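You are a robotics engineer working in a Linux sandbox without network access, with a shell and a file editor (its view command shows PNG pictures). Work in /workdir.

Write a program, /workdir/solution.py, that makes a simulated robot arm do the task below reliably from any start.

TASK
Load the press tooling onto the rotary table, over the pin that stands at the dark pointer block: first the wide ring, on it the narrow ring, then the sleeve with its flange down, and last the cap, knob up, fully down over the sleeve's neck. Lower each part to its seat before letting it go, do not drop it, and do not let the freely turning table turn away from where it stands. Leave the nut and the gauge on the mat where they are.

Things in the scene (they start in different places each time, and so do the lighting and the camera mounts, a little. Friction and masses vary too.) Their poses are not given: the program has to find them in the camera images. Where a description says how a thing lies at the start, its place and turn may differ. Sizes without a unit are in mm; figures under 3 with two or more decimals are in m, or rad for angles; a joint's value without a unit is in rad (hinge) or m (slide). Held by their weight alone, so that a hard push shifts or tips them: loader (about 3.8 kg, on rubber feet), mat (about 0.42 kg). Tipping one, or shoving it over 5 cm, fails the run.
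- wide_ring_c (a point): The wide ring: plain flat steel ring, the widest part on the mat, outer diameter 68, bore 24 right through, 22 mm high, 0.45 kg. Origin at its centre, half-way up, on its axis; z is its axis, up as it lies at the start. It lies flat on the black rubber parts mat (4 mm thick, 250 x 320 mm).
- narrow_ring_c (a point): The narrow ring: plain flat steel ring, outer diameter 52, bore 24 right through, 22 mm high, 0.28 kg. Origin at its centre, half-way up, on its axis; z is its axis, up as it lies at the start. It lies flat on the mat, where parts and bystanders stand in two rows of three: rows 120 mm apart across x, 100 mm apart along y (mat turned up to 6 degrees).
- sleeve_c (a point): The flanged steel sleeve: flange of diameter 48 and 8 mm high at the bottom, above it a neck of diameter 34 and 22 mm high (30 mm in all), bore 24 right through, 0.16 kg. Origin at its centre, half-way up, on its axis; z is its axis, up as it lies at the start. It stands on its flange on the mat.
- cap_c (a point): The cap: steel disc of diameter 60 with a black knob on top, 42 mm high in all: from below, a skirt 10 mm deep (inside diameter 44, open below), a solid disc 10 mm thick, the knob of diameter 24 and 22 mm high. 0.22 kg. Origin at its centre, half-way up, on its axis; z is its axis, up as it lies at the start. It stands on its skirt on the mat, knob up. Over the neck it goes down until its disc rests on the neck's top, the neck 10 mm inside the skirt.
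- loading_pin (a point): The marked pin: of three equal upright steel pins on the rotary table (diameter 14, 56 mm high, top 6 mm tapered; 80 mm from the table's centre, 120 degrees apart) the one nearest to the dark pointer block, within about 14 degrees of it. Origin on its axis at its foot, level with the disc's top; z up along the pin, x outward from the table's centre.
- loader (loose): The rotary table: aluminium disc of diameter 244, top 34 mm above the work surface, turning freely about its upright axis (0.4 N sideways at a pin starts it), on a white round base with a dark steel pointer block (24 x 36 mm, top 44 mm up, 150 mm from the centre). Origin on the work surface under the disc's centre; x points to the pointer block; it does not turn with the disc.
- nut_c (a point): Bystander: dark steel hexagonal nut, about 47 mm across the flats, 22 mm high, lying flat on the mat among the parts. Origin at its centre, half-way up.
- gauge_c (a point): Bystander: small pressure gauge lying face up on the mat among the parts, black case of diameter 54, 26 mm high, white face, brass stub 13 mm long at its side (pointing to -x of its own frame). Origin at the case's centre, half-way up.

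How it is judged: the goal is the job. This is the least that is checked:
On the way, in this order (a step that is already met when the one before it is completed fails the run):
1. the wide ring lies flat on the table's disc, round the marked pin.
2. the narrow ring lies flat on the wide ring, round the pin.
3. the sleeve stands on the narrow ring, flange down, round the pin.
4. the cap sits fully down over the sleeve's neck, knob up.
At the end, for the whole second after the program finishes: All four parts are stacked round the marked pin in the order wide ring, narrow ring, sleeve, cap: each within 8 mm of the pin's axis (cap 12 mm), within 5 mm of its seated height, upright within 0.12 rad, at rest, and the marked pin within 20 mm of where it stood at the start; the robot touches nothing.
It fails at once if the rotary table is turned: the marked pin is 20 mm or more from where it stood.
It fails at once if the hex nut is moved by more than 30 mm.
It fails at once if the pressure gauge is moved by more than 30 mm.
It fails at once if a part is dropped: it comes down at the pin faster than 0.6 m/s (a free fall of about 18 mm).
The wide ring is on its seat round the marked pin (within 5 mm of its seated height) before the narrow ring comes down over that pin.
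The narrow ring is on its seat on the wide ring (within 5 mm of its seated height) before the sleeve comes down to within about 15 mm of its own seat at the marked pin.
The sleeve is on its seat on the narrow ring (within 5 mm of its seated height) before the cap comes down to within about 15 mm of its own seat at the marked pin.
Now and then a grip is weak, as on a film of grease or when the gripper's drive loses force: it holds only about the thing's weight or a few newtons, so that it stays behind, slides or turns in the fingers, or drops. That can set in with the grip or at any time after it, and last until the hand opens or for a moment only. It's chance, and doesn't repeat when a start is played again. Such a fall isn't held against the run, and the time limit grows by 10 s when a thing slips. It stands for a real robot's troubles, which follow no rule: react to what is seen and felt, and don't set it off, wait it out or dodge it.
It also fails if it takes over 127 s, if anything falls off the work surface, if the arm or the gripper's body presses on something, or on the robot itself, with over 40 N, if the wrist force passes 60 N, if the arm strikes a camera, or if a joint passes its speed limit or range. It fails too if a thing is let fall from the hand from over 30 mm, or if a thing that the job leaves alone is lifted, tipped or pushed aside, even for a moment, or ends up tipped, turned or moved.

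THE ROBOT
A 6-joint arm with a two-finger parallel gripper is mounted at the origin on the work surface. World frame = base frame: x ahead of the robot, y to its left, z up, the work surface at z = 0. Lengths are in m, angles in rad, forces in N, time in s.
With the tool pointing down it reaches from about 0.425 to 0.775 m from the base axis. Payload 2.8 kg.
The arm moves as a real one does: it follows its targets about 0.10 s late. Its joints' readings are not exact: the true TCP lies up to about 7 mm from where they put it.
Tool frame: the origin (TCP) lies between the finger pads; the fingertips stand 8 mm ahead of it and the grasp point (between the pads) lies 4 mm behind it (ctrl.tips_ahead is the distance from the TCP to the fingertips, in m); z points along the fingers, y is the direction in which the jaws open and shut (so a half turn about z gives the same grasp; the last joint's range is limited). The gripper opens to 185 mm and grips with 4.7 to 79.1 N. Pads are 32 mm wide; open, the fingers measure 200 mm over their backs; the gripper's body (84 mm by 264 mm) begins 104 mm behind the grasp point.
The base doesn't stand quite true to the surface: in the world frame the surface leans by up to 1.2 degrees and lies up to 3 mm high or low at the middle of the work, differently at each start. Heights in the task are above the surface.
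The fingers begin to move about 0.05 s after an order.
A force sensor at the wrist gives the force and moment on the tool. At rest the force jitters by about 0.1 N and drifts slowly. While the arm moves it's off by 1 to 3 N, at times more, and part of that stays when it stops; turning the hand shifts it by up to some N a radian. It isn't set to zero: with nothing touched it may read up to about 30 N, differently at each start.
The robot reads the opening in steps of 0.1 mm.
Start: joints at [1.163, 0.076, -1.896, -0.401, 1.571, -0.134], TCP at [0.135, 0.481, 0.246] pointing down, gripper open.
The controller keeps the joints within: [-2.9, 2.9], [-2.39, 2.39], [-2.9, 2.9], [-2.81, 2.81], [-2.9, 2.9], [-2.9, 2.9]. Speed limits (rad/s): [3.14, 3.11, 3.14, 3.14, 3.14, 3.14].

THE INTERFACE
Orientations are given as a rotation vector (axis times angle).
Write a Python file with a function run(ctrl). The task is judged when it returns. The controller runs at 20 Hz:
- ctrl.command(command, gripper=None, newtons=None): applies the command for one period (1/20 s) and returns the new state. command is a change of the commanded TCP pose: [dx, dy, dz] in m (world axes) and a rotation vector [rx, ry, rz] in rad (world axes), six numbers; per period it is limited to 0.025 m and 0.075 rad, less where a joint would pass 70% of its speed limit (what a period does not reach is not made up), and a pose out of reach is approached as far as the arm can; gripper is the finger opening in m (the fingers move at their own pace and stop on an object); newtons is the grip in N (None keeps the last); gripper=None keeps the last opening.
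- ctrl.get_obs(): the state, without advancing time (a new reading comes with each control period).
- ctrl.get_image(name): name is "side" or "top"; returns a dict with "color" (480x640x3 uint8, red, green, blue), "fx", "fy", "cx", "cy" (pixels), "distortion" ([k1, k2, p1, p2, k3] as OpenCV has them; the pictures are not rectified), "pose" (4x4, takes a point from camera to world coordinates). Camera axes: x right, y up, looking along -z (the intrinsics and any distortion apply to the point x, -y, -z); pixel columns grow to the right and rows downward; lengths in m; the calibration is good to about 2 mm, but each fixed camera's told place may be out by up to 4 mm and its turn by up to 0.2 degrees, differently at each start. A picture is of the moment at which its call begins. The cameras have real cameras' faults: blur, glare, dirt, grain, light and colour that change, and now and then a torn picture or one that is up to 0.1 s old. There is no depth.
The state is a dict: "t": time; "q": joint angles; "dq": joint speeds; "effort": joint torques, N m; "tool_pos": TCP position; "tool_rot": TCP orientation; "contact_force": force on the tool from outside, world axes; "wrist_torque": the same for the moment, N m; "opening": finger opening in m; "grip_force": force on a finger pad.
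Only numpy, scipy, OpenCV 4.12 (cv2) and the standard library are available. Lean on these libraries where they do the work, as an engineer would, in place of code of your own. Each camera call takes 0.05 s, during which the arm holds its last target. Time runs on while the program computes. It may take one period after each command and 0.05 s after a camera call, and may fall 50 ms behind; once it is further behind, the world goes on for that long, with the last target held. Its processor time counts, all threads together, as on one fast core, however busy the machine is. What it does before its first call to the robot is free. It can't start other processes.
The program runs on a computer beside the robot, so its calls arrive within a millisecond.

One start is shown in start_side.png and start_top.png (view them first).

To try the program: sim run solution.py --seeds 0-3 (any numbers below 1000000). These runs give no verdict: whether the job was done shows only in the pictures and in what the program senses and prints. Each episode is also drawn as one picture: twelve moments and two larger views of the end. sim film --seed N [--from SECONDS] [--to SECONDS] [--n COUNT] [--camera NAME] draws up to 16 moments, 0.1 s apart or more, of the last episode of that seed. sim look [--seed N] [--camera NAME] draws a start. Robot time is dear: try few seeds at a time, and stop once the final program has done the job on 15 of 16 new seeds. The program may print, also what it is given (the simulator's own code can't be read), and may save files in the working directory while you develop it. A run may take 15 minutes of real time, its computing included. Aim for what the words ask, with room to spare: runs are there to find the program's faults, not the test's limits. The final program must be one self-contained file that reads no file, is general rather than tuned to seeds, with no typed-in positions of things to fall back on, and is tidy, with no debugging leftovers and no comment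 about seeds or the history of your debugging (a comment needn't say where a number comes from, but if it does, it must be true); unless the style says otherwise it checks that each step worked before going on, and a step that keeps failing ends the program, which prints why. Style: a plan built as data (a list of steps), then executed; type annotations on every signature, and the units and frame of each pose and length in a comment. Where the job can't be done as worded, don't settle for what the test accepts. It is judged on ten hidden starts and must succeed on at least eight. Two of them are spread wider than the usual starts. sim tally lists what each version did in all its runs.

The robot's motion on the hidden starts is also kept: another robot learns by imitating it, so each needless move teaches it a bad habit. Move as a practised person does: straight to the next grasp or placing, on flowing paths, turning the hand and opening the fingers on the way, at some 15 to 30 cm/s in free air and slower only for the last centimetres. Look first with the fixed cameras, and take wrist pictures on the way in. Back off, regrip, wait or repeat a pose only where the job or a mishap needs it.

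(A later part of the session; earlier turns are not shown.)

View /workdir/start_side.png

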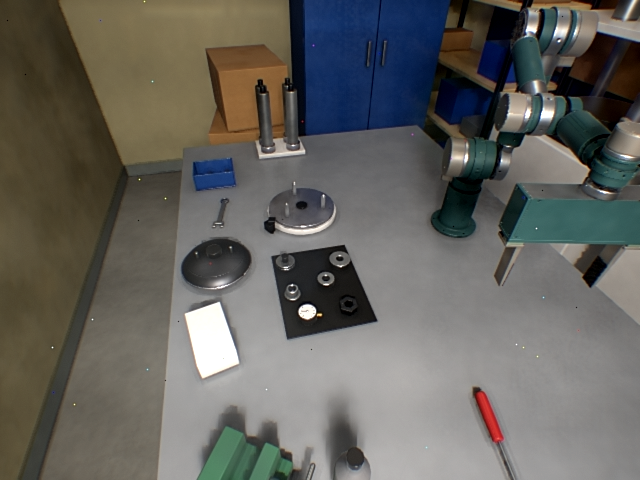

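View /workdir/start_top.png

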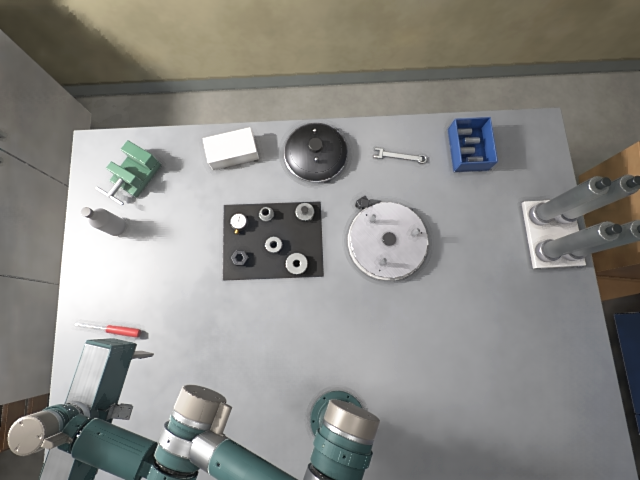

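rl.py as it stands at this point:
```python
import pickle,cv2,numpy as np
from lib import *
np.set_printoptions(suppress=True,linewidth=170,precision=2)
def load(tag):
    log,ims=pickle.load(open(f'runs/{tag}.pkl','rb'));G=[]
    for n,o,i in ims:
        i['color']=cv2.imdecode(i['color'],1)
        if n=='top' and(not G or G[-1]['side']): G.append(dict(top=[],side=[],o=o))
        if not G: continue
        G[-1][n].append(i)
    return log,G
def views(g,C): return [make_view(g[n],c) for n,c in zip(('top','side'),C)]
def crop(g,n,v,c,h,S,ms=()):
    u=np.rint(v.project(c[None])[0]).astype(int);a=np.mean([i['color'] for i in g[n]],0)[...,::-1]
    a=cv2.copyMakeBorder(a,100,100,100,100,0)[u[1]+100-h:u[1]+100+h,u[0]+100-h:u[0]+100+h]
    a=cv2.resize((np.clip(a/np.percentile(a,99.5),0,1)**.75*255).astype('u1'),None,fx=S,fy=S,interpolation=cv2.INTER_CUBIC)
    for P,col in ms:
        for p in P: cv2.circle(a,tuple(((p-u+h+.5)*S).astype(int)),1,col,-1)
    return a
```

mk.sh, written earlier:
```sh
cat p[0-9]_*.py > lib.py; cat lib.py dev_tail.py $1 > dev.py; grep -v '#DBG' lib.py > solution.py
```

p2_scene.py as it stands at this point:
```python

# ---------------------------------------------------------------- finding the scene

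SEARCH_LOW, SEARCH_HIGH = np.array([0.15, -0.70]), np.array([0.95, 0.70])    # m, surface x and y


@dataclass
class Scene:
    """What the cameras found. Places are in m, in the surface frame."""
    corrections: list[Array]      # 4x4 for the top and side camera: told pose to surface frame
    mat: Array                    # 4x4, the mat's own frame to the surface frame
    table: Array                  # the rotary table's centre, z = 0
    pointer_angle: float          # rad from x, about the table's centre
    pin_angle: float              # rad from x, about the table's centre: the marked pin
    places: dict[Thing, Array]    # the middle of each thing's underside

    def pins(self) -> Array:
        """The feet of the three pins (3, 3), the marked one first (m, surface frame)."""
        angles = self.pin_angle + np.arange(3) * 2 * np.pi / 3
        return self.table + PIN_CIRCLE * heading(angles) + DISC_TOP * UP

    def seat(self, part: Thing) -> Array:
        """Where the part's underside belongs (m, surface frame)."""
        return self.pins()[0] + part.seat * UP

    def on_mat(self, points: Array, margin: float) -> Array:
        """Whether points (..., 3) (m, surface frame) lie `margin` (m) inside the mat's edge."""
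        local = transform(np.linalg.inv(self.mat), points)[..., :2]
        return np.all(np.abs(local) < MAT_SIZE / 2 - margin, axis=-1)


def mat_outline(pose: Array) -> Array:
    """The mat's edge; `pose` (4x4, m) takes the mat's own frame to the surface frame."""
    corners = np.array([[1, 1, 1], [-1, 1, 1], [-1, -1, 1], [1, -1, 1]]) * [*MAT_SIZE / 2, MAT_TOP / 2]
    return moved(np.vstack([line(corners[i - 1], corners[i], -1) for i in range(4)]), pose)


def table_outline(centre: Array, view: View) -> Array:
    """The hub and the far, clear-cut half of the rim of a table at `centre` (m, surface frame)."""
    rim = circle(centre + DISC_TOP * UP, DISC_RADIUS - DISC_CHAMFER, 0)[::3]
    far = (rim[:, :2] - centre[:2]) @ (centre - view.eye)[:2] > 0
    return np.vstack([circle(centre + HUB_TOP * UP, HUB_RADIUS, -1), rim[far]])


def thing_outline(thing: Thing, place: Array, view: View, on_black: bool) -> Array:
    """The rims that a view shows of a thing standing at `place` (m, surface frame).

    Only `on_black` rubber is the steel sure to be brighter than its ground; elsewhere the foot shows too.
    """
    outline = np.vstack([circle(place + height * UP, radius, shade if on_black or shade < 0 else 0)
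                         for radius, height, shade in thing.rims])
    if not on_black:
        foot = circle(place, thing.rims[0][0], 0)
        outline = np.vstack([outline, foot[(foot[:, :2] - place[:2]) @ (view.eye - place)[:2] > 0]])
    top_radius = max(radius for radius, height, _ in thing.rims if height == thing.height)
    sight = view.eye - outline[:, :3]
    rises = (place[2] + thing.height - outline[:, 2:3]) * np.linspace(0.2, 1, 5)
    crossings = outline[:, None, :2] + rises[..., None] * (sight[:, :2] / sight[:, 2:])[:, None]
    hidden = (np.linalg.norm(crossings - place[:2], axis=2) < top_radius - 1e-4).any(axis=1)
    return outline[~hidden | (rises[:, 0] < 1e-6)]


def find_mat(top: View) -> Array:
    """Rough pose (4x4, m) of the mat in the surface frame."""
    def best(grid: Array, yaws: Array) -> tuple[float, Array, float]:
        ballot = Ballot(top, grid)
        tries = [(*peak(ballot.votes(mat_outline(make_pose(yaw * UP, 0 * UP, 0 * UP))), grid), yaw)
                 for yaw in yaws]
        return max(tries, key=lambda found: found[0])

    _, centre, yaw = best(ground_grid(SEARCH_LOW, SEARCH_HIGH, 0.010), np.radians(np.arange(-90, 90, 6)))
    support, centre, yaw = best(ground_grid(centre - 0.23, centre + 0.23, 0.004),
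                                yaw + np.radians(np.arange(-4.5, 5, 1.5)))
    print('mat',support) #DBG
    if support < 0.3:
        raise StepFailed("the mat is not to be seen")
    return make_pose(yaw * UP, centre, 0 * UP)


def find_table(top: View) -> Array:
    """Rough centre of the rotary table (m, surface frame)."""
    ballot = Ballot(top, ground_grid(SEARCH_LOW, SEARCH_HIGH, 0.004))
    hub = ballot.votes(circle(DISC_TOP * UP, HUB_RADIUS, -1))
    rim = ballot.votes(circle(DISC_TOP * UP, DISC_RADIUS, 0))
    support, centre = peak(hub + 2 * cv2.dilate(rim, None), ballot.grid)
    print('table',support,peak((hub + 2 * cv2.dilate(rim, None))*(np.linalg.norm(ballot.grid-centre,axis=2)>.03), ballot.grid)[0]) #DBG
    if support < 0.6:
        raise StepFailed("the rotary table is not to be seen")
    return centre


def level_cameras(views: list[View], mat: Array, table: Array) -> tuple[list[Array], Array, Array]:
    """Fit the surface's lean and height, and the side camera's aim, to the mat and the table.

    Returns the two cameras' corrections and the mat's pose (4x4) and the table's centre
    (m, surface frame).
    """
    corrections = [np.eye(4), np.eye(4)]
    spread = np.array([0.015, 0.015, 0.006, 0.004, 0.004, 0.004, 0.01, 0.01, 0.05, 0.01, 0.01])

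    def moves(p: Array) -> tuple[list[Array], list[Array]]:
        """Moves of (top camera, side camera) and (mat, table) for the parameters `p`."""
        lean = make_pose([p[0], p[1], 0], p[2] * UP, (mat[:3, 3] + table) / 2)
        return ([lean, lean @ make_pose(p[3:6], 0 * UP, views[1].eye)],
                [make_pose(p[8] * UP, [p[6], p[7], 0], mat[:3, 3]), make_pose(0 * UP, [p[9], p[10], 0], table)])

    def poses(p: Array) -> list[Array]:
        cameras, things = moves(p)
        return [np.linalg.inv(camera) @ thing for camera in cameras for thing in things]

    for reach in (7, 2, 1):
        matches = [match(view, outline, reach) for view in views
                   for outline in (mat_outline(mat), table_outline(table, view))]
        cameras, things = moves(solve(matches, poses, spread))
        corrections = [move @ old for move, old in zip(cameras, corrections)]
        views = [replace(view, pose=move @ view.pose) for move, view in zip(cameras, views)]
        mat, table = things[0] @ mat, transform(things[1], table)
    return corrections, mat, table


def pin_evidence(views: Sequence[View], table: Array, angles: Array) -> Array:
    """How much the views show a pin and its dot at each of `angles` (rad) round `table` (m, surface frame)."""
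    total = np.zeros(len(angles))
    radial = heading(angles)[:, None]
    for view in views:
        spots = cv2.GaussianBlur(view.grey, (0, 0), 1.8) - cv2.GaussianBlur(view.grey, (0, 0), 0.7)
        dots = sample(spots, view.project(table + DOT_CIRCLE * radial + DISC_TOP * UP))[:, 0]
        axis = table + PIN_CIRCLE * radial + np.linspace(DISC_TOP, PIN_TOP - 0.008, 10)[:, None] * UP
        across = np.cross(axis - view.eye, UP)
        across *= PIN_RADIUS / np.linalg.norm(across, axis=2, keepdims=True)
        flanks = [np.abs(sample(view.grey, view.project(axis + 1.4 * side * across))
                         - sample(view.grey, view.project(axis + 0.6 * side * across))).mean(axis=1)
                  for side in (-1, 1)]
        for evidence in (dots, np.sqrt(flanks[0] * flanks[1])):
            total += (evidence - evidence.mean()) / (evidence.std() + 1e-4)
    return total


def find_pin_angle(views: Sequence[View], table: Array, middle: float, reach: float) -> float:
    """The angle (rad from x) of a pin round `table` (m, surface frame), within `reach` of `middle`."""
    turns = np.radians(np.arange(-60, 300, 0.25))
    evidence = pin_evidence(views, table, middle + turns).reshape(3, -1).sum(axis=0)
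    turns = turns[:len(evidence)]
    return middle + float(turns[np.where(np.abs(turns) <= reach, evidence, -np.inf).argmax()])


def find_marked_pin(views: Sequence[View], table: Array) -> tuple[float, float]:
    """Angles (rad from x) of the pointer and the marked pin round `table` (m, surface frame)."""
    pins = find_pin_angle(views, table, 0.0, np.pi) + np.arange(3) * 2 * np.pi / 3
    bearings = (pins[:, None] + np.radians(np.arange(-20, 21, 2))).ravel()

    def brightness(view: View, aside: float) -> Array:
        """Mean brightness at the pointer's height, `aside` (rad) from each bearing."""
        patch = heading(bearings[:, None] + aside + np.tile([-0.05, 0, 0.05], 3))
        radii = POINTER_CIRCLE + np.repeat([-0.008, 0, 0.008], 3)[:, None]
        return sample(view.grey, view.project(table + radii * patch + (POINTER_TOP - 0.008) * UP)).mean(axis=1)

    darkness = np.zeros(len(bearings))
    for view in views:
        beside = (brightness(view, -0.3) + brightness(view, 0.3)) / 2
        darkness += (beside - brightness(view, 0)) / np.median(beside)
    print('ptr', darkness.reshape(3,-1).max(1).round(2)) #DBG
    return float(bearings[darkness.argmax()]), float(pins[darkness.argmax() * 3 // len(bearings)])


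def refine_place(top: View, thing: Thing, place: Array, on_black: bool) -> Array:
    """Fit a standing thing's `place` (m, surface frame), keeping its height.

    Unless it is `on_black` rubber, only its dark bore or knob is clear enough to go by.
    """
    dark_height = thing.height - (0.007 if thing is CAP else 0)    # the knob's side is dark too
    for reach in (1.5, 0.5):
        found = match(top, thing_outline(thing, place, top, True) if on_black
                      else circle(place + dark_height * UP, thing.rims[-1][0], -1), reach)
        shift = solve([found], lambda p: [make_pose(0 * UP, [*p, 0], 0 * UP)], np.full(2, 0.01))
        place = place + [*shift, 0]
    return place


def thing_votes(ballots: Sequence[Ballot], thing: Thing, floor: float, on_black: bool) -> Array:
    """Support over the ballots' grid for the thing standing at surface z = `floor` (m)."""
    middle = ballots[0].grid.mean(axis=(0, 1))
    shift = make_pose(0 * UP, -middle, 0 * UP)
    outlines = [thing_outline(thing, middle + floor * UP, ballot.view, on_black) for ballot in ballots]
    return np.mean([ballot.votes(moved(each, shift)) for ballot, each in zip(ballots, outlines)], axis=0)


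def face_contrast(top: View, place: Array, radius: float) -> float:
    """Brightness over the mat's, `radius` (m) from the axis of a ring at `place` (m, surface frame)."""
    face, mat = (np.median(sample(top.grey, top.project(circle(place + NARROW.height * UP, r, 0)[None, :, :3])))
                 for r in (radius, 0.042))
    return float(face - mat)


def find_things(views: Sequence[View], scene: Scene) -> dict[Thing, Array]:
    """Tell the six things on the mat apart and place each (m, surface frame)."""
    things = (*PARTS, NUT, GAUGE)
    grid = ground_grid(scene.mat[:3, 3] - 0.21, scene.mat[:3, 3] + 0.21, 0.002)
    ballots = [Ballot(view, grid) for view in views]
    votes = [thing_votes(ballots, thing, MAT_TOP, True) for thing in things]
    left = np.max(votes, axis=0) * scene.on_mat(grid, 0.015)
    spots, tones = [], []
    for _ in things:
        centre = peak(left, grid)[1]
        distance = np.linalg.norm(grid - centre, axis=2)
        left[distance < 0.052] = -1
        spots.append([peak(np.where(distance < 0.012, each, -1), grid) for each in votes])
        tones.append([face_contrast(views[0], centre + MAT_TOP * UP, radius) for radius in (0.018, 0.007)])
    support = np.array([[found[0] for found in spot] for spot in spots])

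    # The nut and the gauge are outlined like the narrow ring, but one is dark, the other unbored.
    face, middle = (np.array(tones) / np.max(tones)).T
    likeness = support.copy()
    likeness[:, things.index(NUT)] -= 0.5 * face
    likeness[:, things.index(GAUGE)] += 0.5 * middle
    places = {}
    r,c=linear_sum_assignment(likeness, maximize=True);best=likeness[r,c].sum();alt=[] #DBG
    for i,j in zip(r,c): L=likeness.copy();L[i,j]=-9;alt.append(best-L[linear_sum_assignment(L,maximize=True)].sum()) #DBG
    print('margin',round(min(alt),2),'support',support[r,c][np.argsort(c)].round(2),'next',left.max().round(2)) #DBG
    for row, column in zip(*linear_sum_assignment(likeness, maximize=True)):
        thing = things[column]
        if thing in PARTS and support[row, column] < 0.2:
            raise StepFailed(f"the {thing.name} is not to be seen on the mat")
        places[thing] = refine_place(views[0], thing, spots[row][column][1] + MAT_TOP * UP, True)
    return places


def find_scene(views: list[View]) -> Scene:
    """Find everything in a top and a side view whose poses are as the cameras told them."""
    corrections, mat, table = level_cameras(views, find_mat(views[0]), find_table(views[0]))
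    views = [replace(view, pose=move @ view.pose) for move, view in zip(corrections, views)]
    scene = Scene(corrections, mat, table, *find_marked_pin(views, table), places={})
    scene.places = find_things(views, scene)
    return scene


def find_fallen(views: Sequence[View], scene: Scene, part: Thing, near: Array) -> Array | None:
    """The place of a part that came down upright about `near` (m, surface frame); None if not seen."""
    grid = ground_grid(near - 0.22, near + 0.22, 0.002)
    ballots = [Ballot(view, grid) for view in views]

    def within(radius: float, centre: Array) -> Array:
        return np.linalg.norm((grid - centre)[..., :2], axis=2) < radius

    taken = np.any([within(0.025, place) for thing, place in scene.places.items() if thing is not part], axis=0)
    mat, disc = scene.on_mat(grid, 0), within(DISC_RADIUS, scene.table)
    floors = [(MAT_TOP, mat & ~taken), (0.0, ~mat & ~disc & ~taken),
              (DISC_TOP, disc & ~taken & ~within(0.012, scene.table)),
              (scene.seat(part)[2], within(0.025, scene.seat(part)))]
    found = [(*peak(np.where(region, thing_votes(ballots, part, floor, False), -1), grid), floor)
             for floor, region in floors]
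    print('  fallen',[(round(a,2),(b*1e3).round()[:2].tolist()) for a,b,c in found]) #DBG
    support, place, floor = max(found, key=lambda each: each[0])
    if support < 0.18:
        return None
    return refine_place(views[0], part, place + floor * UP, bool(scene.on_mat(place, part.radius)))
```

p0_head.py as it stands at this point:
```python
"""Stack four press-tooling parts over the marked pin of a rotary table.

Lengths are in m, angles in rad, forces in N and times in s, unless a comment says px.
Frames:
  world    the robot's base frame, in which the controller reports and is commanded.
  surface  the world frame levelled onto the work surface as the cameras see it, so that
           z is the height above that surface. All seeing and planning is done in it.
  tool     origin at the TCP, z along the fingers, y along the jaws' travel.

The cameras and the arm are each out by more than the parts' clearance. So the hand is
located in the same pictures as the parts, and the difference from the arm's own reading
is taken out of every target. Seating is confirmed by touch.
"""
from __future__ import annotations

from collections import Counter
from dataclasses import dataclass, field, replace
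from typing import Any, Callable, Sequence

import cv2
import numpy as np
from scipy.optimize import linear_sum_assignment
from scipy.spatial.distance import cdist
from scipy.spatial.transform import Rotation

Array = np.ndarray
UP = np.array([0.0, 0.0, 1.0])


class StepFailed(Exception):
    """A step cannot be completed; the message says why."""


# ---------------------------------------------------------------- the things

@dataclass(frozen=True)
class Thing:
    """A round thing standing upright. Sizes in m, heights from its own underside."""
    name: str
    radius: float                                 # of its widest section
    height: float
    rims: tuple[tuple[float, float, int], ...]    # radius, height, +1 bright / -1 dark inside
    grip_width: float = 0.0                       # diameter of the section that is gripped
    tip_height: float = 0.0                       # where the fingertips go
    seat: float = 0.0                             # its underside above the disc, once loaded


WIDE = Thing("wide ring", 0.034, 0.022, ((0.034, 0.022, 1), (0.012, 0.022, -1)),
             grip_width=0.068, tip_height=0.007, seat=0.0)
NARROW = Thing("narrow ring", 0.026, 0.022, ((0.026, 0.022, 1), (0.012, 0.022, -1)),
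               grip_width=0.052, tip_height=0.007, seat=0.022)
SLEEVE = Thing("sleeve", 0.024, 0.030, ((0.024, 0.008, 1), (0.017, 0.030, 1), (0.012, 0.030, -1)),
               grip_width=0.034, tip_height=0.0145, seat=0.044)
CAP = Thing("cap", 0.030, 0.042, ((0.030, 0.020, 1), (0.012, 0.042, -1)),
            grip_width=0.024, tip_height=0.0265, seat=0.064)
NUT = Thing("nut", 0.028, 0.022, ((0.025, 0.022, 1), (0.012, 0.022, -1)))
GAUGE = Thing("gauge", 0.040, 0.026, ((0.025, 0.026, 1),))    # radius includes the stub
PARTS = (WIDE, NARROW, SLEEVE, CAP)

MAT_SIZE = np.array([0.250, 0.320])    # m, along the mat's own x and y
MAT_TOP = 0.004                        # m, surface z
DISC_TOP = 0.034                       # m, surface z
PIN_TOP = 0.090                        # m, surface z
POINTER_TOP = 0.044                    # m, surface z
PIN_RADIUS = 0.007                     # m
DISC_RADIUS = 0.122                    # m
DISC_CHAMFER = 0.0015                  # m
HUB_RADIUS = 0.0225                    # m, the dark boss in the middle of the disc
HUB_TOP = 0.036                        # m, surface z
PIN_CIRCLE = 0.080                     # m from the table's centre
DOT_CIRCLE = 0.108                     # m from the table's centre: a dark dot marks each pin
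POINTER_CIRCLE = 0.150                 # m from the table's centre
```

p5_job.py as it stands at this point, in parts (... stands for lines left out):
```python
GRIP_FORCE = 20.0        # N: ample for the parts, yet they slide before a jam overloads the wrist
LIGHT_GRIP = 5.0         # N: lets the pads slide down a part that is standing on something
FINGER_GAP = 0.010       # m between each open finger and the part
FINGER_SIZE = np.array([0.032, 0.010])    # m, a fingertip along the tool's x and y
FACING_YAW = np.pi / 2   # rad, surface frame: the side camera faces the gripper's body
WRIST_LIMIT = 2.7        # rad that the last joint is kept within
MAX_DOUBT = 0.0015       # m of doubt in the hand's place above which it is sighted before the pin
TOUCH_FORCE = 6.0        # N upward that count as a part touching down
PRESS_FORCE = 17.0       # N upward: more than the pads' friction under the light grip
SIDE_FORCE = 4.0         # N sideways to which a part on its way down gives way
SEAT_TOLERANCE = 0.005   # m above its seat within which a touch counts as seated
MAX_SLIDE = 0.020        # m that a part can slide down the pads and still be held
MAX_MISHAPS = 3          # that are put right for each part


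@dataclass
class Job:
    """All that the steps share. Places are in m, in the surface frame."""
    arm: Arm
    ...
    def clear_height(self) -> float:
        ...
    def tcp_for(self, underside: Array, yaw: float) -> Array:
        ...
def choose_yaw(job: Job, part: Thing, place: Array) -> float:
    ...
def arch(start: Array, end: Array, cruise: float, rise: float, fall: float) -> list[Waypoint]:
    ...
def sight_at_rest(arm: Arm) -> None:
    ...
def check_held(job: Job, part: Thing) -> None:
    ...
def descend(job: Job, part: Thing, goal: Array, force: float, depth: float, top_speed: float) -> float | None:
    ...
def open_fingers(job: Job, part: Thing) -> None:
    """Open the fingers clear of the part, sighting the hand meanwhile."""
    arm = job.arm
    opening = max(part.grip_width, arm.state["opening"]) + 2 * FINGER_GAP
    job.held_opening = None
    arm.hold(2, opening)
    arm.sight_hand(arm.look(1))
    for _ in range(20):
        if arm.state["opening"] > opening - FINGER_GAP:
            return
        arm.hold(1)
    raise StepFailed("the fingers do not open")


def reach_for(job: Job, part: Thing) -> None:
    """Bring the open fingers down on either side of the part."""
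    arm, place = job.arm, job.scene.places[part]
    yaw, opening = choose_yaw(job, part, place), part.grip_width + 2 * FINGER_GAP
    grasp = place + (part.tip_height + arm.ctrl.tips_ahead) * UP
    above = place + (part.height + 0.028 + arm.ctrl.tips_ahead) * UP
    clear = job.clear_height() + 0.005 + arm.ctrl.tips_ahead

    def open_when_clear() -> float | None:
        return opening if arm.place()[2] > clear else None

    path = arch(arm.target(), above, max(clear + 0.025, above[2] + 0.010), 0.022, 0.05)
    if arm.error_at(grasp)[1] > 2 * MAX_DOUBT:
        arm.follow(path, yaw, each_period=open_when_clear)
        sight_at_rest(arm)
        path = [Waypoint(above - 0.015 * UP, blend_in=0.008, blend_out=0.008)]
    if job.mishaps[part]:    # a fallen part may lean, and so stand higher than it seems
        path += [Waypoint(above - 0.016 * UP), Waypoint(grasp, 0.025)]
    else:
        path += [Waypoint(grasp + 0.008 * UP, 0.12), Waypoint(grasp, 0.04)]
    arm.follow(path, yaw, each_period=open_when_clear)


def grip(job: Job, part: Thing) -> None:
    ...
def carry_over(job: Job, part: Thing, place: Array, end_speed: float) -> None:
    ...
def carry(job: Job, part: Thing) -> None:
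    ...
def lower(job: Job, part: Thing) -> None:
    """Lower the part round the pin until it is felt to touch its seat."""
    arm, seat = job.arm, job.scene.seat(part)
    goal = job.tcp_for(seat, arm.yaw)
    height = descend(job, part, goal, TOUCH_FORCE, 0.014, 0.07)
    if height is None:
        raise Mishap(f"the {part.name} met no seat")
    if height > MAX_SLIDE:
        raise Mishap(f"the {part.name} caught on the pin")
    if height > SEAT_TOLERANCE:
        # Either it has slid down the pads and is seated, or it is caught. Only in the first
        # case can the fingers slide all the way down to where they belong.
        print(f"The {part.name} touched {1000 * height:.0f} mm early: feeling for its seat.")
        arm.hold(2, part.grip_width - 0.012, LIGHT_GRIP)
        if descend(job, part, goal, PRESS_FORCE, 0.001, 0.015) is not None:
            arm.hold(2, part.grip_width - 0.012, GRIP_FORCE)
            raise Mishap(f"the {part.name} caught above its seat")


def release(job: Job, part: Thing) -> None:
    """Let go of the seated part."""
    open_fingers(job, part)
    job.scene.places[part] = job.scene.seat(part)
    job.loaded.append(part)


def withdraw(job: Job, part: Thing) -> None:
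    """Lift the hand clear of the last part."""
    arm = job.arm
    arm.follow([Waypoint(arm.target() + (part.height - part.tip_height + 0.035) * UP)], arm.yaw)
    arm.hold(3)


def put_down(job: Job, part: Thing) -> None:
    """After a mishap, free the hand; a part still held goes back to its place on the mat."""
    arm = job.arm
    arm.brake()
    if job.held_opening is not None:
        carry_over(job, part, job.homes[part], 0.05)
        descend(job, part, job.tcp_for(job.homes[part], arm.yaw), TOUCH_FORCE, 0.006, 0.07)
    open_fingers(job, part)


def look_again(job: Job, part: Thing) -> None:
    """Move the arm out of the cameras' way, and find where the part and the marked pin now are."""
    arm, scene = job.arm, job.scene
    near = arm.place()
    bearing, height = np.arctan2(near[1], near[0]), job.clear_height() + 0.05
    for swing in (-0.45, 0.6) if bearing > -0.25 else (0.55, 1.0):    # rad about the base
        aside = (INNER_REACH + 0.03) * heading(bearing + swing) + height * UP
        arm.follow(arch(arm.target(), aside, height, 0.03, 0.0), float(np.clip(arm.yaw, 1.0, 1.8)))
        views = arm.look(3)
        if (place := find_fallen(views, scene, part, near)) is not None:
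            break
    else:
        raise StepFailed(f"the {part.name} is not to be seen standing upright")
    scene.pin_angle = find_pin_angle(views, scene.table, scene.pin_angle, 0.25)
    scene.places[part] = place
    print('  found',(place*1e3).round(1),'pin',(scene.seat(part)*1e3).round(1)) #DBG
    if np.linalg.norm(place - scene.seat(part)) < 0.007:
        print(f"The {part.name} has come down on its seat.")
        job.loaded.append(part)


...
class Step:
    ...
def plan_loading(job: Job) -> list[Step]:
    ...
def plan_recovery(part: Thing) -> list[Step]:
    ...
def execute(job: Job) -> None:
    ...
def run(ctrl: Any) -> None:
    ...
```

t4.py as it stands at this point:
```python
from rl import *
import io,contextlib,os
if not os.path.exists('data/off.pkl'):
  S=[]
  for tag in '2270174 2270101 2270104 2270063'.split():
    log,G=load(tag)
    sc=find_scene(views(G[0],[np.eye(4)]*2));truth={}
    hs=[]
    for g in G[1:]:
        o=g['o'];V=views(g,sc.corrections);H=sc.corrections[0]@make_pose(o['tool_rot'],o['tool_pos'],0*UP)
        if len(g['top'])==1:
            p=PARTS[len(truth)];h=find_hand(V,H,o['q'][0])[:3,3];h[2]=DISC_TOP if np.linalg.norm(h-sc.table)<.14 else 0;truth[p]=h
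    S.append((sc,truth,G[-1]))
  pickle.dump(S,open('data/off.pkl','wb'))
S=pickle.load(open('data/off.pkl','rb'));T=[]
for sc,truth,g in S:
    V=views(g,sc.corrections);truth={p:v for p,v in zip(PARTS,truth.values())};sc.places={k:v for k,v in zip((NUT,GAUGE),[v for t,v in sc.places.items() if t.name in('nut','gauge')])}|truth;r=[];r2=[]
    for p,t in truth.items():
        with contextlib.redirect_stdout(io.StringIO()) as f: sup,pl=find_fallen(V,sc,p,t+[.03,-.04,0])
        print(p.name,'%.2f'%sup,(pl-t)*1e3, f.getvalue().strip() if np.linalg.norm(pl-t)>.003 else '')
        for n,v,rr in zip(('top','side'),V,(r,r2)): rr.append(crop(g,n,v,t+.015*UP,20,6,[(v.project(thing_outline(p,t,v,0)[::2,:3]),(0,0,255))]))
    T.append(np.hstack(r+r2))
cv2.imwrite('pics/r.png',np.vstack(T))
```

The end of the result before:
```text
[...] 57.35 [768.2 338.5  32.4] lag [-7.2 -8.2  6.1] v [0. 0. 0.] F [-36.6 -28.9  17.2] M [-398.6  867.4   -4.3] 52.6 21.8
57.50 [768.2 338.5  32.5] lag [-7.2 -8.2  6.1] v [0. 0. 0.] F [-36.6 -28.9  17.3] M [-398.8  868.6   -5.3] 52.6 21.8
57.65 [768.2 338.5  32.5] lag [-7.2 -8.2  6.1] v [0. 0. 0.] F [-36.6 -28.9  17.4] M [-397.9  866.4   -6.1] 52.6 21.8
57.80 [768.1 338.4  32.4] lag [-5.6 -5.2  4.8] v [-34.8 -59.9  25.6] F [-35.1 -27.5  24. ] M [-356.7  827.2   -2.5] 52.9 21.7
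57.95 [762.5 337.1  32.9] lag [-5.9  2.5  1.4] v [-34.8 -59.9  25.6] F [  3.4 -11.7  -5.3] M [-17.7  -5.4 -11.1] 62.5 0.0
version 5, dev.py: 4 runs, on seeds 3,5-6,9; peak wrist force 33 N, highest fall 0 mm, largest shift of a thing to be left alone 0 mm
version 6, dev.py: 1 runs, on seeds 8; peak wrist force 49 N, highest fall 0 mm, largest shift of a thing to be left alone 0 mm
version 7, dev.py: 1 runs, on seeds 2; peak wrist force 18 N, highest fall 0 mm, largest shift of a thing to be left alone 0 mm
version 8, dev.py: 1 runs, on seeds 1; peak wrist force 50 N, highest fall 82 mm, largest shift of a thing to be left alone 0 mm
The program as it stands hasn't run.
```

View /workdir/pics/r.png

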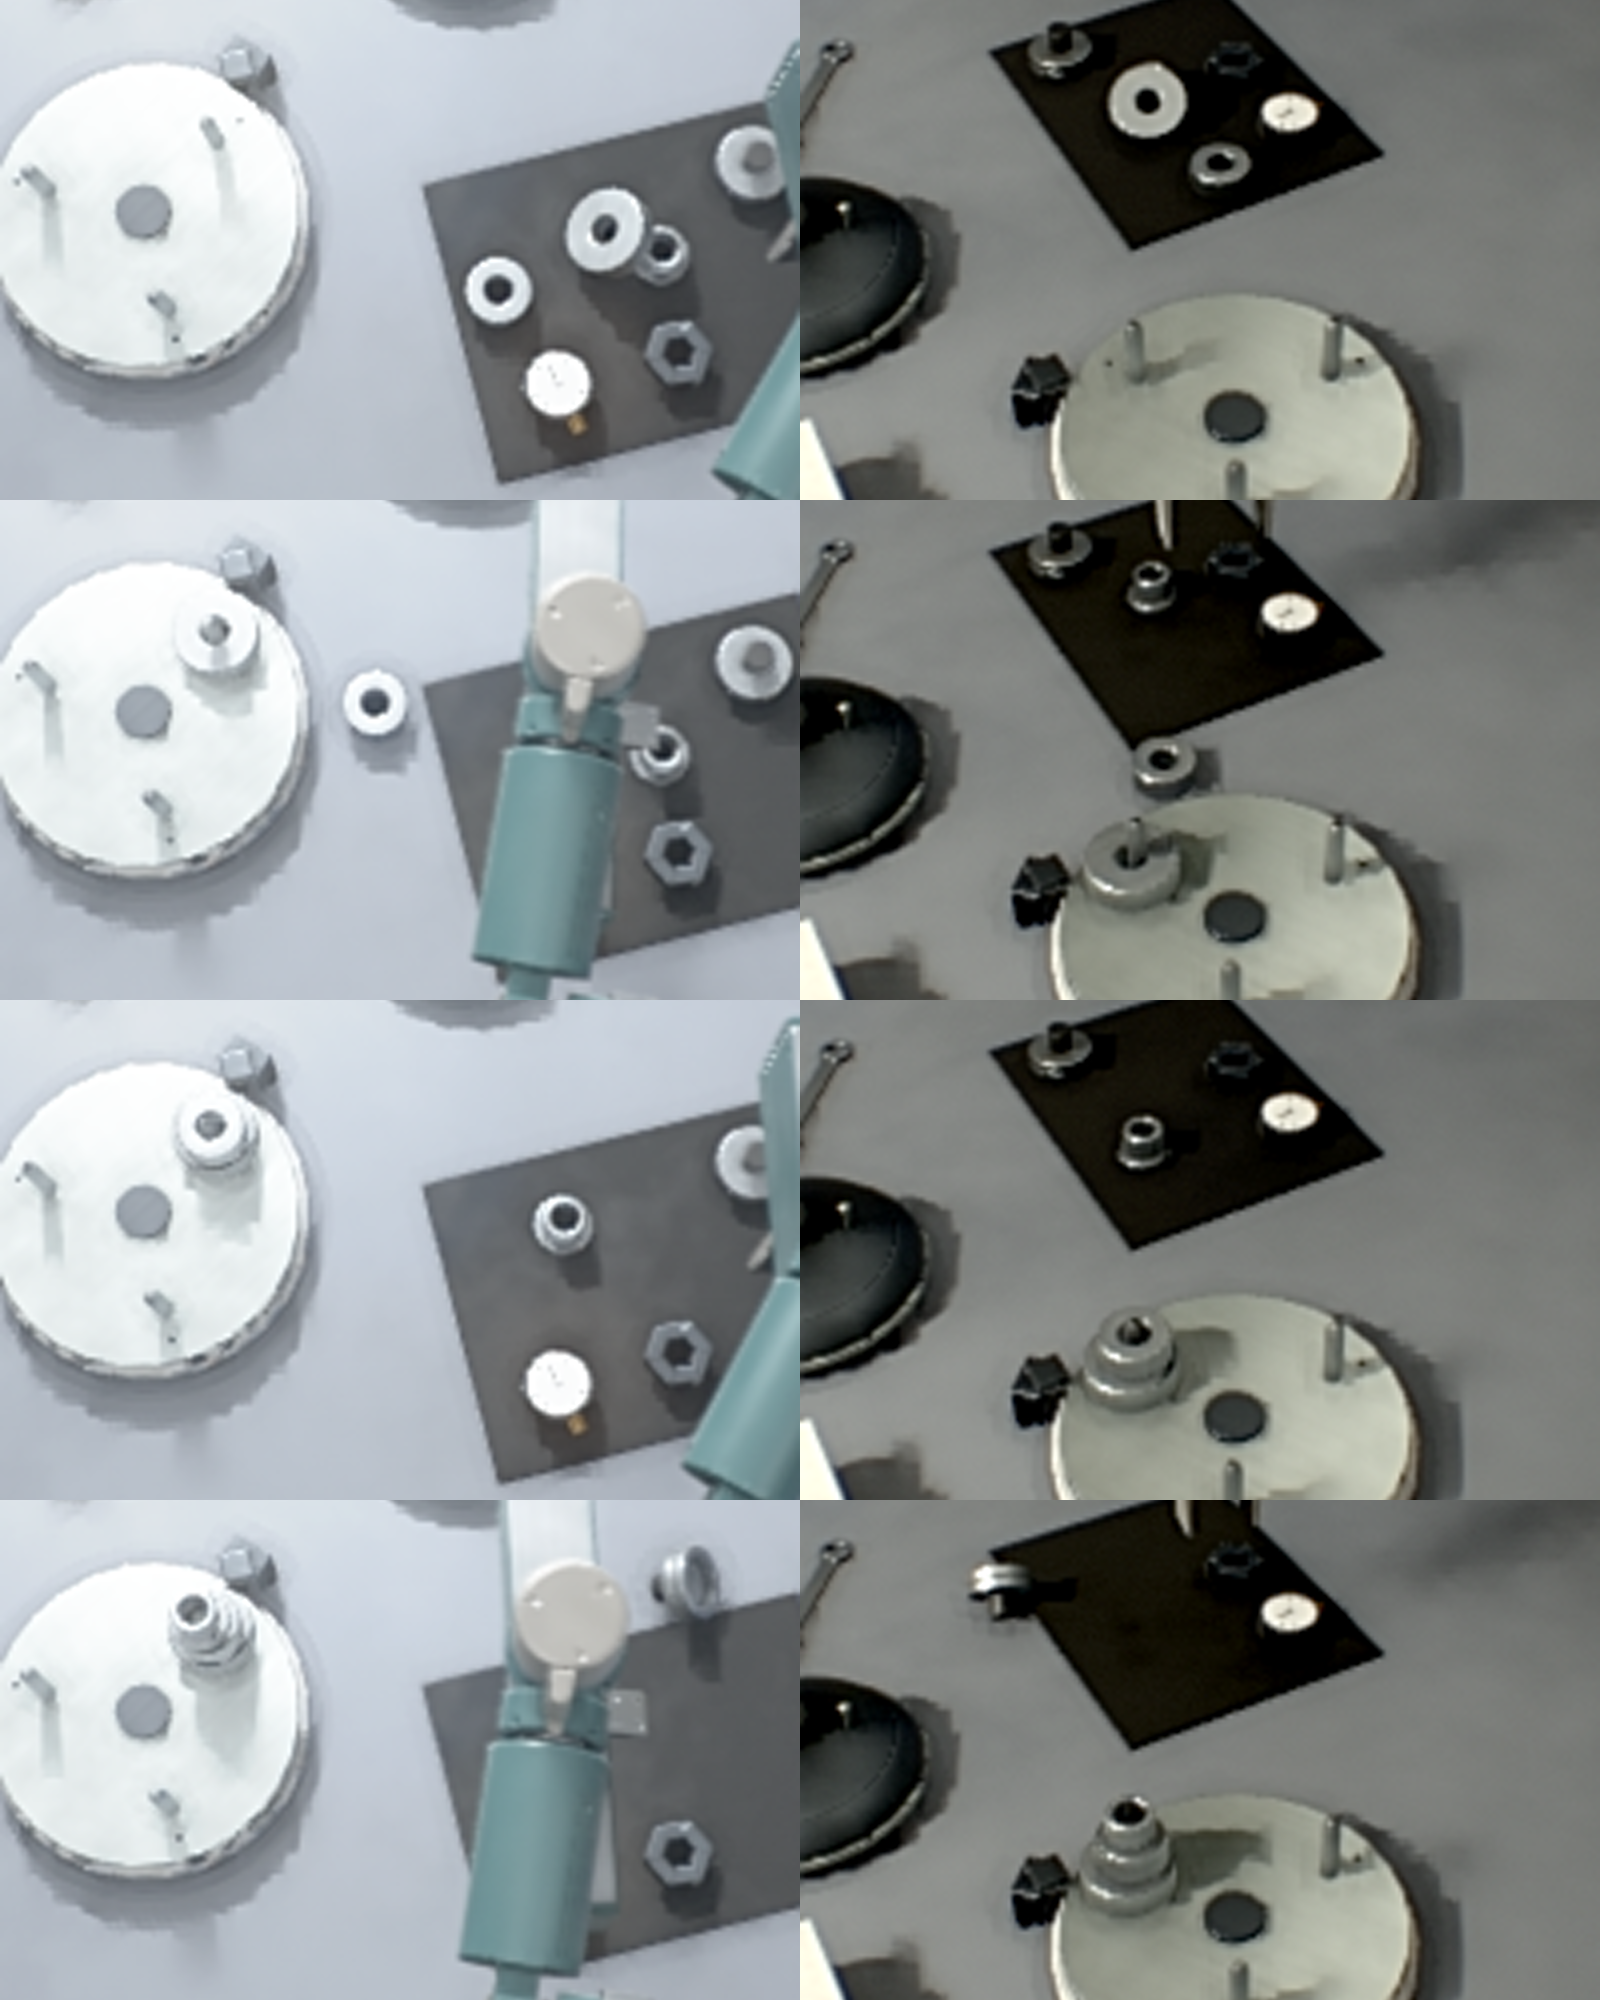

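```bash
cd /workdir; python3 - <<'E'
s=open('p2_scene.py').read()
a=s.index("def find_fallen(")
s=s[:a]+'''def find_fallen(views: Sequence[View], scene: Scene, part: Thing, near: Array) -> Array | None:
    """The place of a part that came down upright about `near` (m, surface frame); None if not seen."""
    grid = ground_grid(near - 0.2, near + 0.2, 0.002)
    now, before = ([Ballot(view, grid) for view in pair] for pair in (views, scene.views))

    def within(radius: float, centres: Iterable[Array]) -> Array:
        return np.any([np.linalg.norm((grid - centre)[..., :2], axis=2) < radius for centre in centres], axis=0)

    seat, mat, disc = scene.seat(part), scene.on_mat(grid, 0), within(DISC_RADIUS, [scene.table])
    free = ~within(0.025, [place for thing, place in scene.places.items() if thing is not part])
    found = []
    for floor, region in ((MAT_TOP, mat & free), (0.0, ~mat & ~disc & free), (DISC_TOP, disc & free),
                          (seat[2], within(0.025, [seat]))):
        if region.any():
            votes = thing_votes(now, part, floor, False)
            if floor in (0.0, DISC_TOP):    # what looked like the part at the start is not the part
                votes -= np.maximum(thing_votes(before, part, floor, False), 0)
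            found.append((*peak(np.where(region, votes, -1), grid), floor))
    find_fallen.dbg=found #DBG
    print('  fallen',[(round(a,2),(b*1e3).round()[:2].tolist(),c) for a,b,c in found]) #DBG
    support, place, floor = max(found, key=lambda each: each[0])
    if support < 0.2:
        return None
    return refine_place(views[0], part, place + floor * UP, bool(scene.on_mat(place, part.radius)))

'''
s=s.replace("    mat: Array                    # 4x4, the mat","    views: list[View]             # the top and the side view of the start\n    mat: Array                    # 4x4, the mat").replace("Scene(corrections, mat,","Scene(corrections, views, mat,")
s=s.replace('''    return np.mean([ballot.votes(moved(each, shift)) for ballot, each in zip(ballots, outlines)], axis=0)''','''    top, side = (ballot.votes(moved(each, shift)) for ballot, each in zip(ballots, outlines))
    return 0.6 * top + 0.4 * side''')
open('p2_scene.py','w').write(s)
s=open('p0_head.py').read().replace("Callable, Sequence","Callable, Iterable, Sequence");open('p0_head.py','w').write(s)
s=open('p5_job.py').read()
s=s.replace("PRESS_FORCE, 0.001, 0.015","PRESS_FORCE, 0.003, 0.015")
s=s.replace('''    opening = max(part.grip_width, arm.state["opening"]) + 2 * FINGER_GAP
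''','''    width = arm.state["opening"] if arm.state["grip_force"] > 1 else 0.0
    opening = max(part.grip_width, width) + 2 * FINGER_GAP
''')
s=s.replace('''    scene.pin_angle = find_pin_angle(''','''    if not REACH[0] < np.linalg.norm(place[:2]) < REACH[1]:
        raise StepFailed(f"the {part.name} has come down out of reach")
    scene.pin_angle = find_pin_angle(''').replace("MAX_MISHAPS = 3 ","REACH = (0.33, 0.80)     # m from the base's axis within which a fallen part is tried for\nMAX_MISHAPS = 3 ")
open('p5_job.py','w').write(s)
E
sh mk.sh; cat > t4.py <<'E'
from rl import *
import io,contextlib,time
def go(V,sc,p,near,lab):
    t=time.time()
    with contextlib.redirect_stdout(io.StringIO()): pl=find_fallen(V,sc,p,near)
    print(lab,p.name,[round(f[0],2) for f in find_fallen.dbg],None if pl is None else (pl-near)*1e3,'%.1fs'%(time.time()-t))
def scene(tag):
    log,G=load(tag)
    with contextlib.redirect_stdout(io.StringIO()): return find_scene(views(G[0],[np.eye(4)]*2)),G
for tag,(_,truth,g) in zip('2270174 2270101 2270104 2270063'.split(),pickle.load(open('data/off.pkl','rb'))):
    sc,G=scene(tag);V=views(g,sc.corrections);sc.places.update(zip(PARTS,truth.values()))
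    for p in PARTS: go(V,sc,p,sc.places[p],'off')
sc,G=scene('2277600');L=[views(g,sc.corrections) for g in G if len(g['top'])==3]
for k,p in enumerate(PARTS[:3]):
    go(L[k+1],sc,p,sc.seat(p),'seat+');sc.places[p]=sc.seat(p);go(L[k+1],sc,PARTS[k+1],sc.seat(PARTS[k+1]),'seat-')
for tag in '2265969 2267586 2267569 2274364 2276067'.split():
    sc,G=scene(tag);sc.places.update({p:sc.seat(p) for p in PARTS[:3]});go(views(G[-1],sc.corrections),sc,CAP,sc.seat(CAP),'seat+')
sc,G=scene('2267674');sc.places.update({p:sc.seat(p) for p in PARTS[:3]});V=views(G[-1],sc.corrections);go(V,sc,CAP,sc.seat(CAP),'seat-');del sc.places[SLEEVE];go(V,sc,SLEEVE,sc.seat(SLEEVE),'seat+')
E
python3 t4.py; python3 t_scene.py 0 12 | grep margin
```

```text
off wide ring [0.49, 0.14, 0.03] [2.   1.27 0.  ] 0.9s
off narrow ring [0.11, 0.06, 0.34, 0.1] [1.23 1.05 0.  ] 0.8s
off sleeve [0.31, 0.06] [2.84 0.65 0.  ] 0.7s
off cap [0.09, 0.13, 0.28, 0.06] [ 3.93 -0.28  0.  ] 0.8s
off wide ring [0.14, 0.46, 0.1, 0.03] [1.75 0.83 0.  ] 0.9s
off narrow ring [0.1, 0.28, 0.07] [2.58 0.28 0.  ] 0.6s
off sleeve [0.12, 0.29, 0.09, 0.06] [ 2.66 -0.08  0.  ] 1.0s
off cap [0.04, 0.31, 0.08] [1.46 0.37 0.  ] 0.6s
off wide ring [0.11, 0.43, 0.09] [2.67 0.45 0.  ] 0.7s
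off narrow ring [0.11, 0.12, 0.32, 0.09] [3.08 0.86 0.  ] 0.8s
off sleeve [0.12, 0.26, 0.09, 0.06] [3.09 0.72 0.  ] 1.0s
off cap [0.02, 0.06, 0.27, 0.08] [ 2.05 -1.18  0.  ] 0.8s
off wide ring [0.08, 0.33, 0.05] [0.39 1.1  0.  ] 0.8s
off narrow ring [0.13, 0.43, 0.1] [1.   0.52 0.  ] 0.7s
off sleeve [0.08, 0.25, 0.09] [1.41 0.22 0.  ] 0.9s
off cap [0.1, 0.35, 0.08, 0.08] [1.69 0.11 0.  ] 0.8s
seat+ wide ring [0.08, 0.17, 0.3, 0.3] [ 2.08 -1.28  0.  ] 0.9s
seat- narrow ring [0.08, 0.46, 0.15, 0.19] [ -51.46 -122.75  -56.  ] 0.8s
seat+ narrow ring [0.09, 0.12, 0.13, 0.36] [-0.19 -1.53  0.  ] 0.8s
seat- sleeve [0.1, 0.05, 0.1, 0.18] None 1.0s
seat+ sleeve [0.11, 0.13, 0.16, 0.24] [3.05 6.38 0.  ] 1.0s
seat- cap [0.1, 0.12, 0.13, 0.2] None 0.9s
seat+ cap [0.05, 0.19, 0.31] [3.57 2.04 0.  ] 0.7s
seat+ cap [0.08, 0.21, 0.18] [ 21.64 -26.44 -64.  ] 0.7s
seat+ cap [0.22, 0.15, 0.29] [3.74 0.43 0.  ] 0.6s
seat+ cap [0.11, 0.08, 0.29] [-4.36  1.74  0.  ] 0.6s
seat+ cap [0.11, 0.14, 0.25] [  6.62 -12.73   0.  ] 0.6s
seat- cap [0.12, 0.08, 0.14] None 0.6s
seat+ sleeve [0.11, 0.13, 0.25] [ 2.82 -1.36  0.  ] 0.8s
margin 0.5 support [0.82 0.77 0.65 0.63 0.64 0.79] next 0.19
margin 0.33 support [0.74 0.76 0.56 0.62 0.64 0.8 ] next 0.21
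margin 0.27 support [0.79 0.74 0.64 0.66 0.47 0.8 ] next 0.17
margin 0.3 support [0.52 0.71 0.48 0.61 0.4  0.79] next 0.14
margin 0.29 support [0.79 0.73 0.51 0.61 0.37 0.81] next 0.14
margin 0.37 support [0.59 0.73 0.59 0.64 0.45 0.77] next 0.21
margin 0.34 support [0.8  0.72 0.64 0.64 0.57 0.81] next 0.18
margin 0.36 support [0.78 0.73 0.57 0.61 0.46 0.79] next 0.21
margin 0.47 support [0.81 0.77 0.64 0.65 0.54 0.79] next 0.21
margin 0.48 support [0.68 0.74 0.61 0.62 0.47 0.8 ] next 0.2
margin 0.34 support [0.79 0.73 0.58 0.62 0.63 0.8 ] next 0.19
margin 0.4 support [0.77 0.76 0.63 0.64 0.66 0.79] next 0.22
```

```bash
cd /workdir; python3 - <<'E'
s=open('p2_scene.py').read()
a=s.index("def find_fallen(")
s=s[:a]+'''def find_fallen(views: Sequence[View], scene: Scene, part: Thing, near: Array) -> Array | None:
    """The place of a part that came down upright about `near` (m, surface frame); None if not seen.

    The marked pin is left out: a part on the stack is too like the stack to be told from it.
    """
    grid = ground_grid(near - 0.2, near + 0.2, 0.002)
    now, before = ([Ballot(view, grid) for view in pair] for pair in (views, scene.views))

    def within(radius: float, centres: Iterable[Array]) -> Array:
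        return np.any([np.linalg.norm((grid - centre)[..., :2], axis=2) < radius for centre in centres], axis=0)

    seat, eye = scene.seat(part), views[0].eye
    mat, disc = scene.on_mat(grid, 0), within(DISC_RADIUS, [scene.table])
    free = ~within(0.025, [place for thing, place in scene.places.items() if thing is not part])
    found = []
    for floor, region in ((MAT_TOP, mat), (0.0, ~mat & ~disc), (DISC_TOP, disc)):
        votes = thing_votes(now, part, floor, False)
        if floor != MAT_TOP:    # what looked like the part at the start is not the part
            votes -= np.maximum(thing_votes(before, part, floor, False), 0)
        behind_stack = eye + (seat - eye) * (eye[2] - floor) / (eye[2] - seat[2])
        found.append((*peak(np.where(region & free & ~within(0.035, [seat, behind_stack]), votes, -1), grid), floor))
    find_fallen.dbg=found #DBG
    print('  fallen',[(round(a,2),(b*1e3).round()[:2].tolist(),c) for a,b,c in found]) #DBG
    support, place, floor = max(found, key=lambda each: each[0])
    if support < 0.2:
        return None
    return refine_place(views[0], part, place + floor * UP, bool(scene.on_mat(place, part.radius)))

'''
s=s.replace('''    def on_mat(self''','''    def from_pin(self, place: Array) -> float:
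        """The distance (m) of `place` (m, surface frame) from the marked pin's axis."""
        return float(np.linalg.norm((place - self.pins()[0])[:2]))

    def on_mat(self''')
open('p2_scene.py','w').write(s)

s=open('p5_job.py').read()
a=s.index("def put_down(")
s=s[:a]+'''def follow_down(job: Job, part: Thing) -> None:
    """Lower the open fingers after a part that has slipped over the marked pin."""
    arm = job.arm
    job.scene.places[part] = job.scene.seat(part)
    arm.follow([Waypoint(grasp_place(job, part), CAREFUL_SPEED)], arm.yaw)


def put_back(job: Job, part: Thing) -> None:
    """Stand a part that would not go on back on its place on the mat."""
    carry_over(job, part, job.homes[part], 0.05)
    descend(job, part, job.tcp_for(job.homes[part], job.arm.yaw), TOUCH_FORCE, 0.006, 0.07)


def look_again(job: Job, part: Thing) -> None:
    """Move the arm out of the cameras' way, and find where the part and the marked pin now are."""
    arm, scene = job.arm, job.scene
    near = arm.place()
    bearing, height = np.arctan2(near[1], near[0]), job.clear_height() + 0.05
    for swing in (-0.45, 0.6) if bearing > -0.25 else (0.55, 1.0):    # rad about the base
        aside = (INNER_REACH + 0.03) * heading(bearing + swing) + height * UP
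        arm.follow(arch(arm.target(), aside, height, 0.03, 0.0), float(np.clip(arm.yaw, 1.0, 1.8)))
        views = arm.look(3)
        scene.pin_angle = find_pin_angle(views, scene.table, scene.pin_angle, 0.25)
        place = find_fallen(views, scene, part, near)
        if place is None and scene.from_pin(near) < 0.05:
            place = scene.seat(part)
        if place is not None:
            break
    else:
        raise StepFailed(f"the {part.name} is not to be seen standing upright")
    print('  found',(place*1e3).round(1),'pin',(scene.seat(part)*1e3).round(1)) #DBG
    if not REACH[0] < np.linalg.norm(place[:2]) < REACH[1]:
        raise StepFailed(f"the {part.name} has come down out of reach")
    scene.places[part] = place


# ---------------------------------------------------------------- the plan

@dataclass(frozen=True)
class Step:
    """One entry of the plan: an action, and the part it is done with."""
    action: Callable[[Job, Thing], None]
    part: Thing


LOAD = (reach_for, grip, carry, lower, release)
CONFIRM = (reach_for, grip, release)    # a part thought to be on its seat: the grip's width shows it


def plan_loading(job: Job) -> list[Step]:
    """The steps for the parts still to be loaded, in order."""
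    return [Step(action, part) for part in PARTS if part not in job.loaded
            for action in (CONFIRM if job.scene.from_pin(job.scene.places[part]) < OVER_PIN else LOAD)]


def plan_recovery(job: Job, failed: Step) -> list[Step]:
    """The steps after a mishap, up to where the part is seated or its place is known again."""
    if job.held_opening is not None:
        actions = (put_back, open_fingers, look_again)
    elif failed.action in (carry, lower) and job.scene.from_pin(job.arm.place()) < OVER_PIN:
        actions = (open_fingers, follow_down, grip, release)
    else:
        actions = (open_fingers, look_again)
    return [Step(action, failed.part) for action in actions]


def execute(job: Job) -> None:
    """Do the plan's steps in order; after a mishap, recover and plan what is left."""
    plan = plan_loading(job)
    while plan:
        step = plan.pop(0)
        try:
            step.action(job, step.part)
        except Mishap as mishap:
            print(f"Mishap at {job.arm.state['t']:.1f} s: {mishap}.")
            job.mishaps[step.part] += 1
            plan = plan_recovery(job, step)
            job.arm.brake()
            if job.mishaps[step.part] > MAX_MISHAPS:
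                raise StepFailed(f"the {step.part.name} could not be loaded in {MAX_MISHAPS + 1} tries") from mishap
        plan = plan or plan_loading(job)


def run(ctrl: Any) -> None:
    """Load the four parts, or print why that could not be done."""
    cv2.setNumThreads(1)
    try:
        scene = find_scene(take_views(ctrl, 4, [np.eye(4), np.eye(4)]))
        job = Job(Arm(ctrl, scene.corrections), scene, dict(scene.places))
        run.job = job #DBG
        execute(job)
        print("All four parts are seated round the marked pin.")
    except StepFailed as reason:
        print(f"Stopped: {reason}.")
'''
s=s.replace('''    """Let go of the seated part."""
    open_fingers(job, part)
    job.scene.places[part] = job.scene.seat(part)
    job.loaded.append(part)


def withdraw(job: Job, part: Thing) -> None:
    """Lift the hand clear of the last part."""
    arm = job.arm
    arm.follow([Waypoint(arm.target() + (part.height - part.tip_height + 0.035) * UP)], arm.yaw)
    arm.hold(3)
''','''    """Let go of the seated part, and after the last one lift the hand clear."""
    arm = job.arm
    open_fingers(job, part)
    job.scene.places[part] = job.scene.seat(part)
    if part is PARTS[-1]:
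        arm.follow([Waypoint(arm.target() + 0.05 * UP)], arm.yaw)
        arm.hold(3)
    job.loaded.append(part)
''')
s=s.replace('''def reach_for(job''','''def grasp_place(job: Job, part: Thing) -> Array:
    """The TCP's place for gripping the part where it stands (m, surface frame)."""
    return job.scene.places[part] + (part.tip_height + job.arm.ctrl.tips_ahead) * UP


def reach_for(job''')
s=s.replace("    grasp = place + (part.tip_height + arm.ctrl.tips_ahead) * UP\n","    grasp = grasp_place(job, part)\n").replace("Waypoint(grasp, 0.025)","Waypoint(grasp, CAREFUL_SPEED)")
s=s.replace("REACH = (0.33","OVER_PIN = 0.006         # m from the pin's axis within which a falling part goes over it\nCAREFUL_SPEED = 0.03     # m/s of the fingers down beside a part that has fallen\nREACH = (0.33")
open('p5_job.py','w').write(s)
E
cat > inj3.py <<'E'
# injected fault: each part is let go once over the pin, at the start of lowering; the first also at lift-off
_check=check_held;S={}
def check_held(job,part):
    a=job.arm;bottom=a.place()[2]-job.in_hand[2]
    over=job.scene.from_pin(a.place())<.003 and bottom<job.clear_height()+(.008 if part is not WIDE else -.015)
    lift=part is WIDE and .008<bottom<.03 and job.scene.from_pin(a.place())>.05
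    key=(part.name,over)
    if (over or lift) and key not in S:
        S[key]=1;print('DROP',part.name,(a.place()*1e3).round());s=a.stride.copy()
        a.command(s,a.yaw,part.grip_width+.004);a.command(s,a.yaw);a.command(s,a.yaw)
        job.held_opening=None;raise Mishap('injected')
    _check(job,part)
E
F="^    \(mat\|table\|ptr\|margin\|  sight\|  yaw\|  side\)"; sh mk.sh inj3.py; python3 t4.py | grep -v "^off"; sim run dev.py --seeds 10 | grep -v "$F"
```

```text
seat+ wide ring [0.08, 0.17, 0.09] None 0.7s
seat- narrow ring [0.08, 0.46, 0.12] [ -51.46 -122.75  -56.  ] 0.6s
seat+ narrow ring [0.09, 0.12, 0.11] None 0.6s
seat- sleeve [0.1, 0.05, 0.1] None 0.8s
seat+ sleeve [0.11, 0.13, 0.11] None 0.8s
seat- cap [0.1, 0.12, 0.08] None 0.6s
seat+ cap [-1.0, 0.05, 0.14] None 0.7s
seat+ cap [-1.0, 0.08, 0.06] None 0.7s
seat+ cap [-1.0, 0.22, 0.13] [ -99.42 -100.55  -98.  ] 0.6s
seat+ cap [-1.0, 0.11, 0.08] None 0.7s
seat+ cap [-1.0, 0.11, 0.08] None 0.6s
seat- cap [-1.0, 0.12, 0.08] None 0.7s
seat+ sleeve [-1.0, 0.11, 0.13] None 0.8s
seed 10: ran (43.1 s, 2.35 s of it while the program computed)
  peaks (forces smoothed over 0.04 s; joint_speed as a share of its limit): {'wrist_N': 5.99, 'joint_speed': 0.36}
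  printed:
      grip 0.067328 20.0004728120075
      in_hand [-0.1 -0.  15.7]
    DROP wide ring [435. 278.  28.]
    Mishap at 5.0 s: injected.
      fallen [(0.56, [428.0, 276.0], 0.004), (0.07, [284.0, 90.0], 0.0), (-1.0, [238.0, 80.0], 0.034)]
      found [426.8 275.4   4. ] pin [ 508.9 -190.2   34. ]
      grip 0.067328 20.00082576258592
      in_hand [-0.3 -0.  15.3]
    DROP wide ring [ 509. -189.   88.]
    Mishap at 14.3 s: injected.
      grip 0.067456 19.99956376271257
      in_hand [-0.4  0.  15.3]
      grip 0.050816 19.997324831124928
      in_hand [-0.2 -0.  15.8]
    DROP narrow ring [ 510. -189.  113.]
    Mishap at 22.1 s: injected.
      grip 0.050816 20.000022863969207
      in_hand [-0.5  0.  15.3]
      grip 0.033152 19.99756496496957
      in_hand [-0.1 -0.  23.4]
    DROP sleeve [ 510. -189.  121.]
    Mishap at 29.1 s: injected.
      grip 0.033152 20.002855427792383
      in_hand [-0.2 -0.  23.7]
      grip 0.023295999999999997 19.997974634170532
      in_hand [-0.2 -0.  36.1]
    DROP cap [ 510. -189.  152.]
    Mishap at 36.6 s: injected.
      grip 0.023295999999999997 20.00958412885666
      in_hand [-0.1 -0.  36.3]
    All four parts are seated round the marked pin.
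    end t 38.3
    FINAL cap [2.2 0.2 0. ] pin moved mm -1.4
    saved 2280610
seed 10 drawn, picture: /workdir/pics/film_26_10.png
1 run
```

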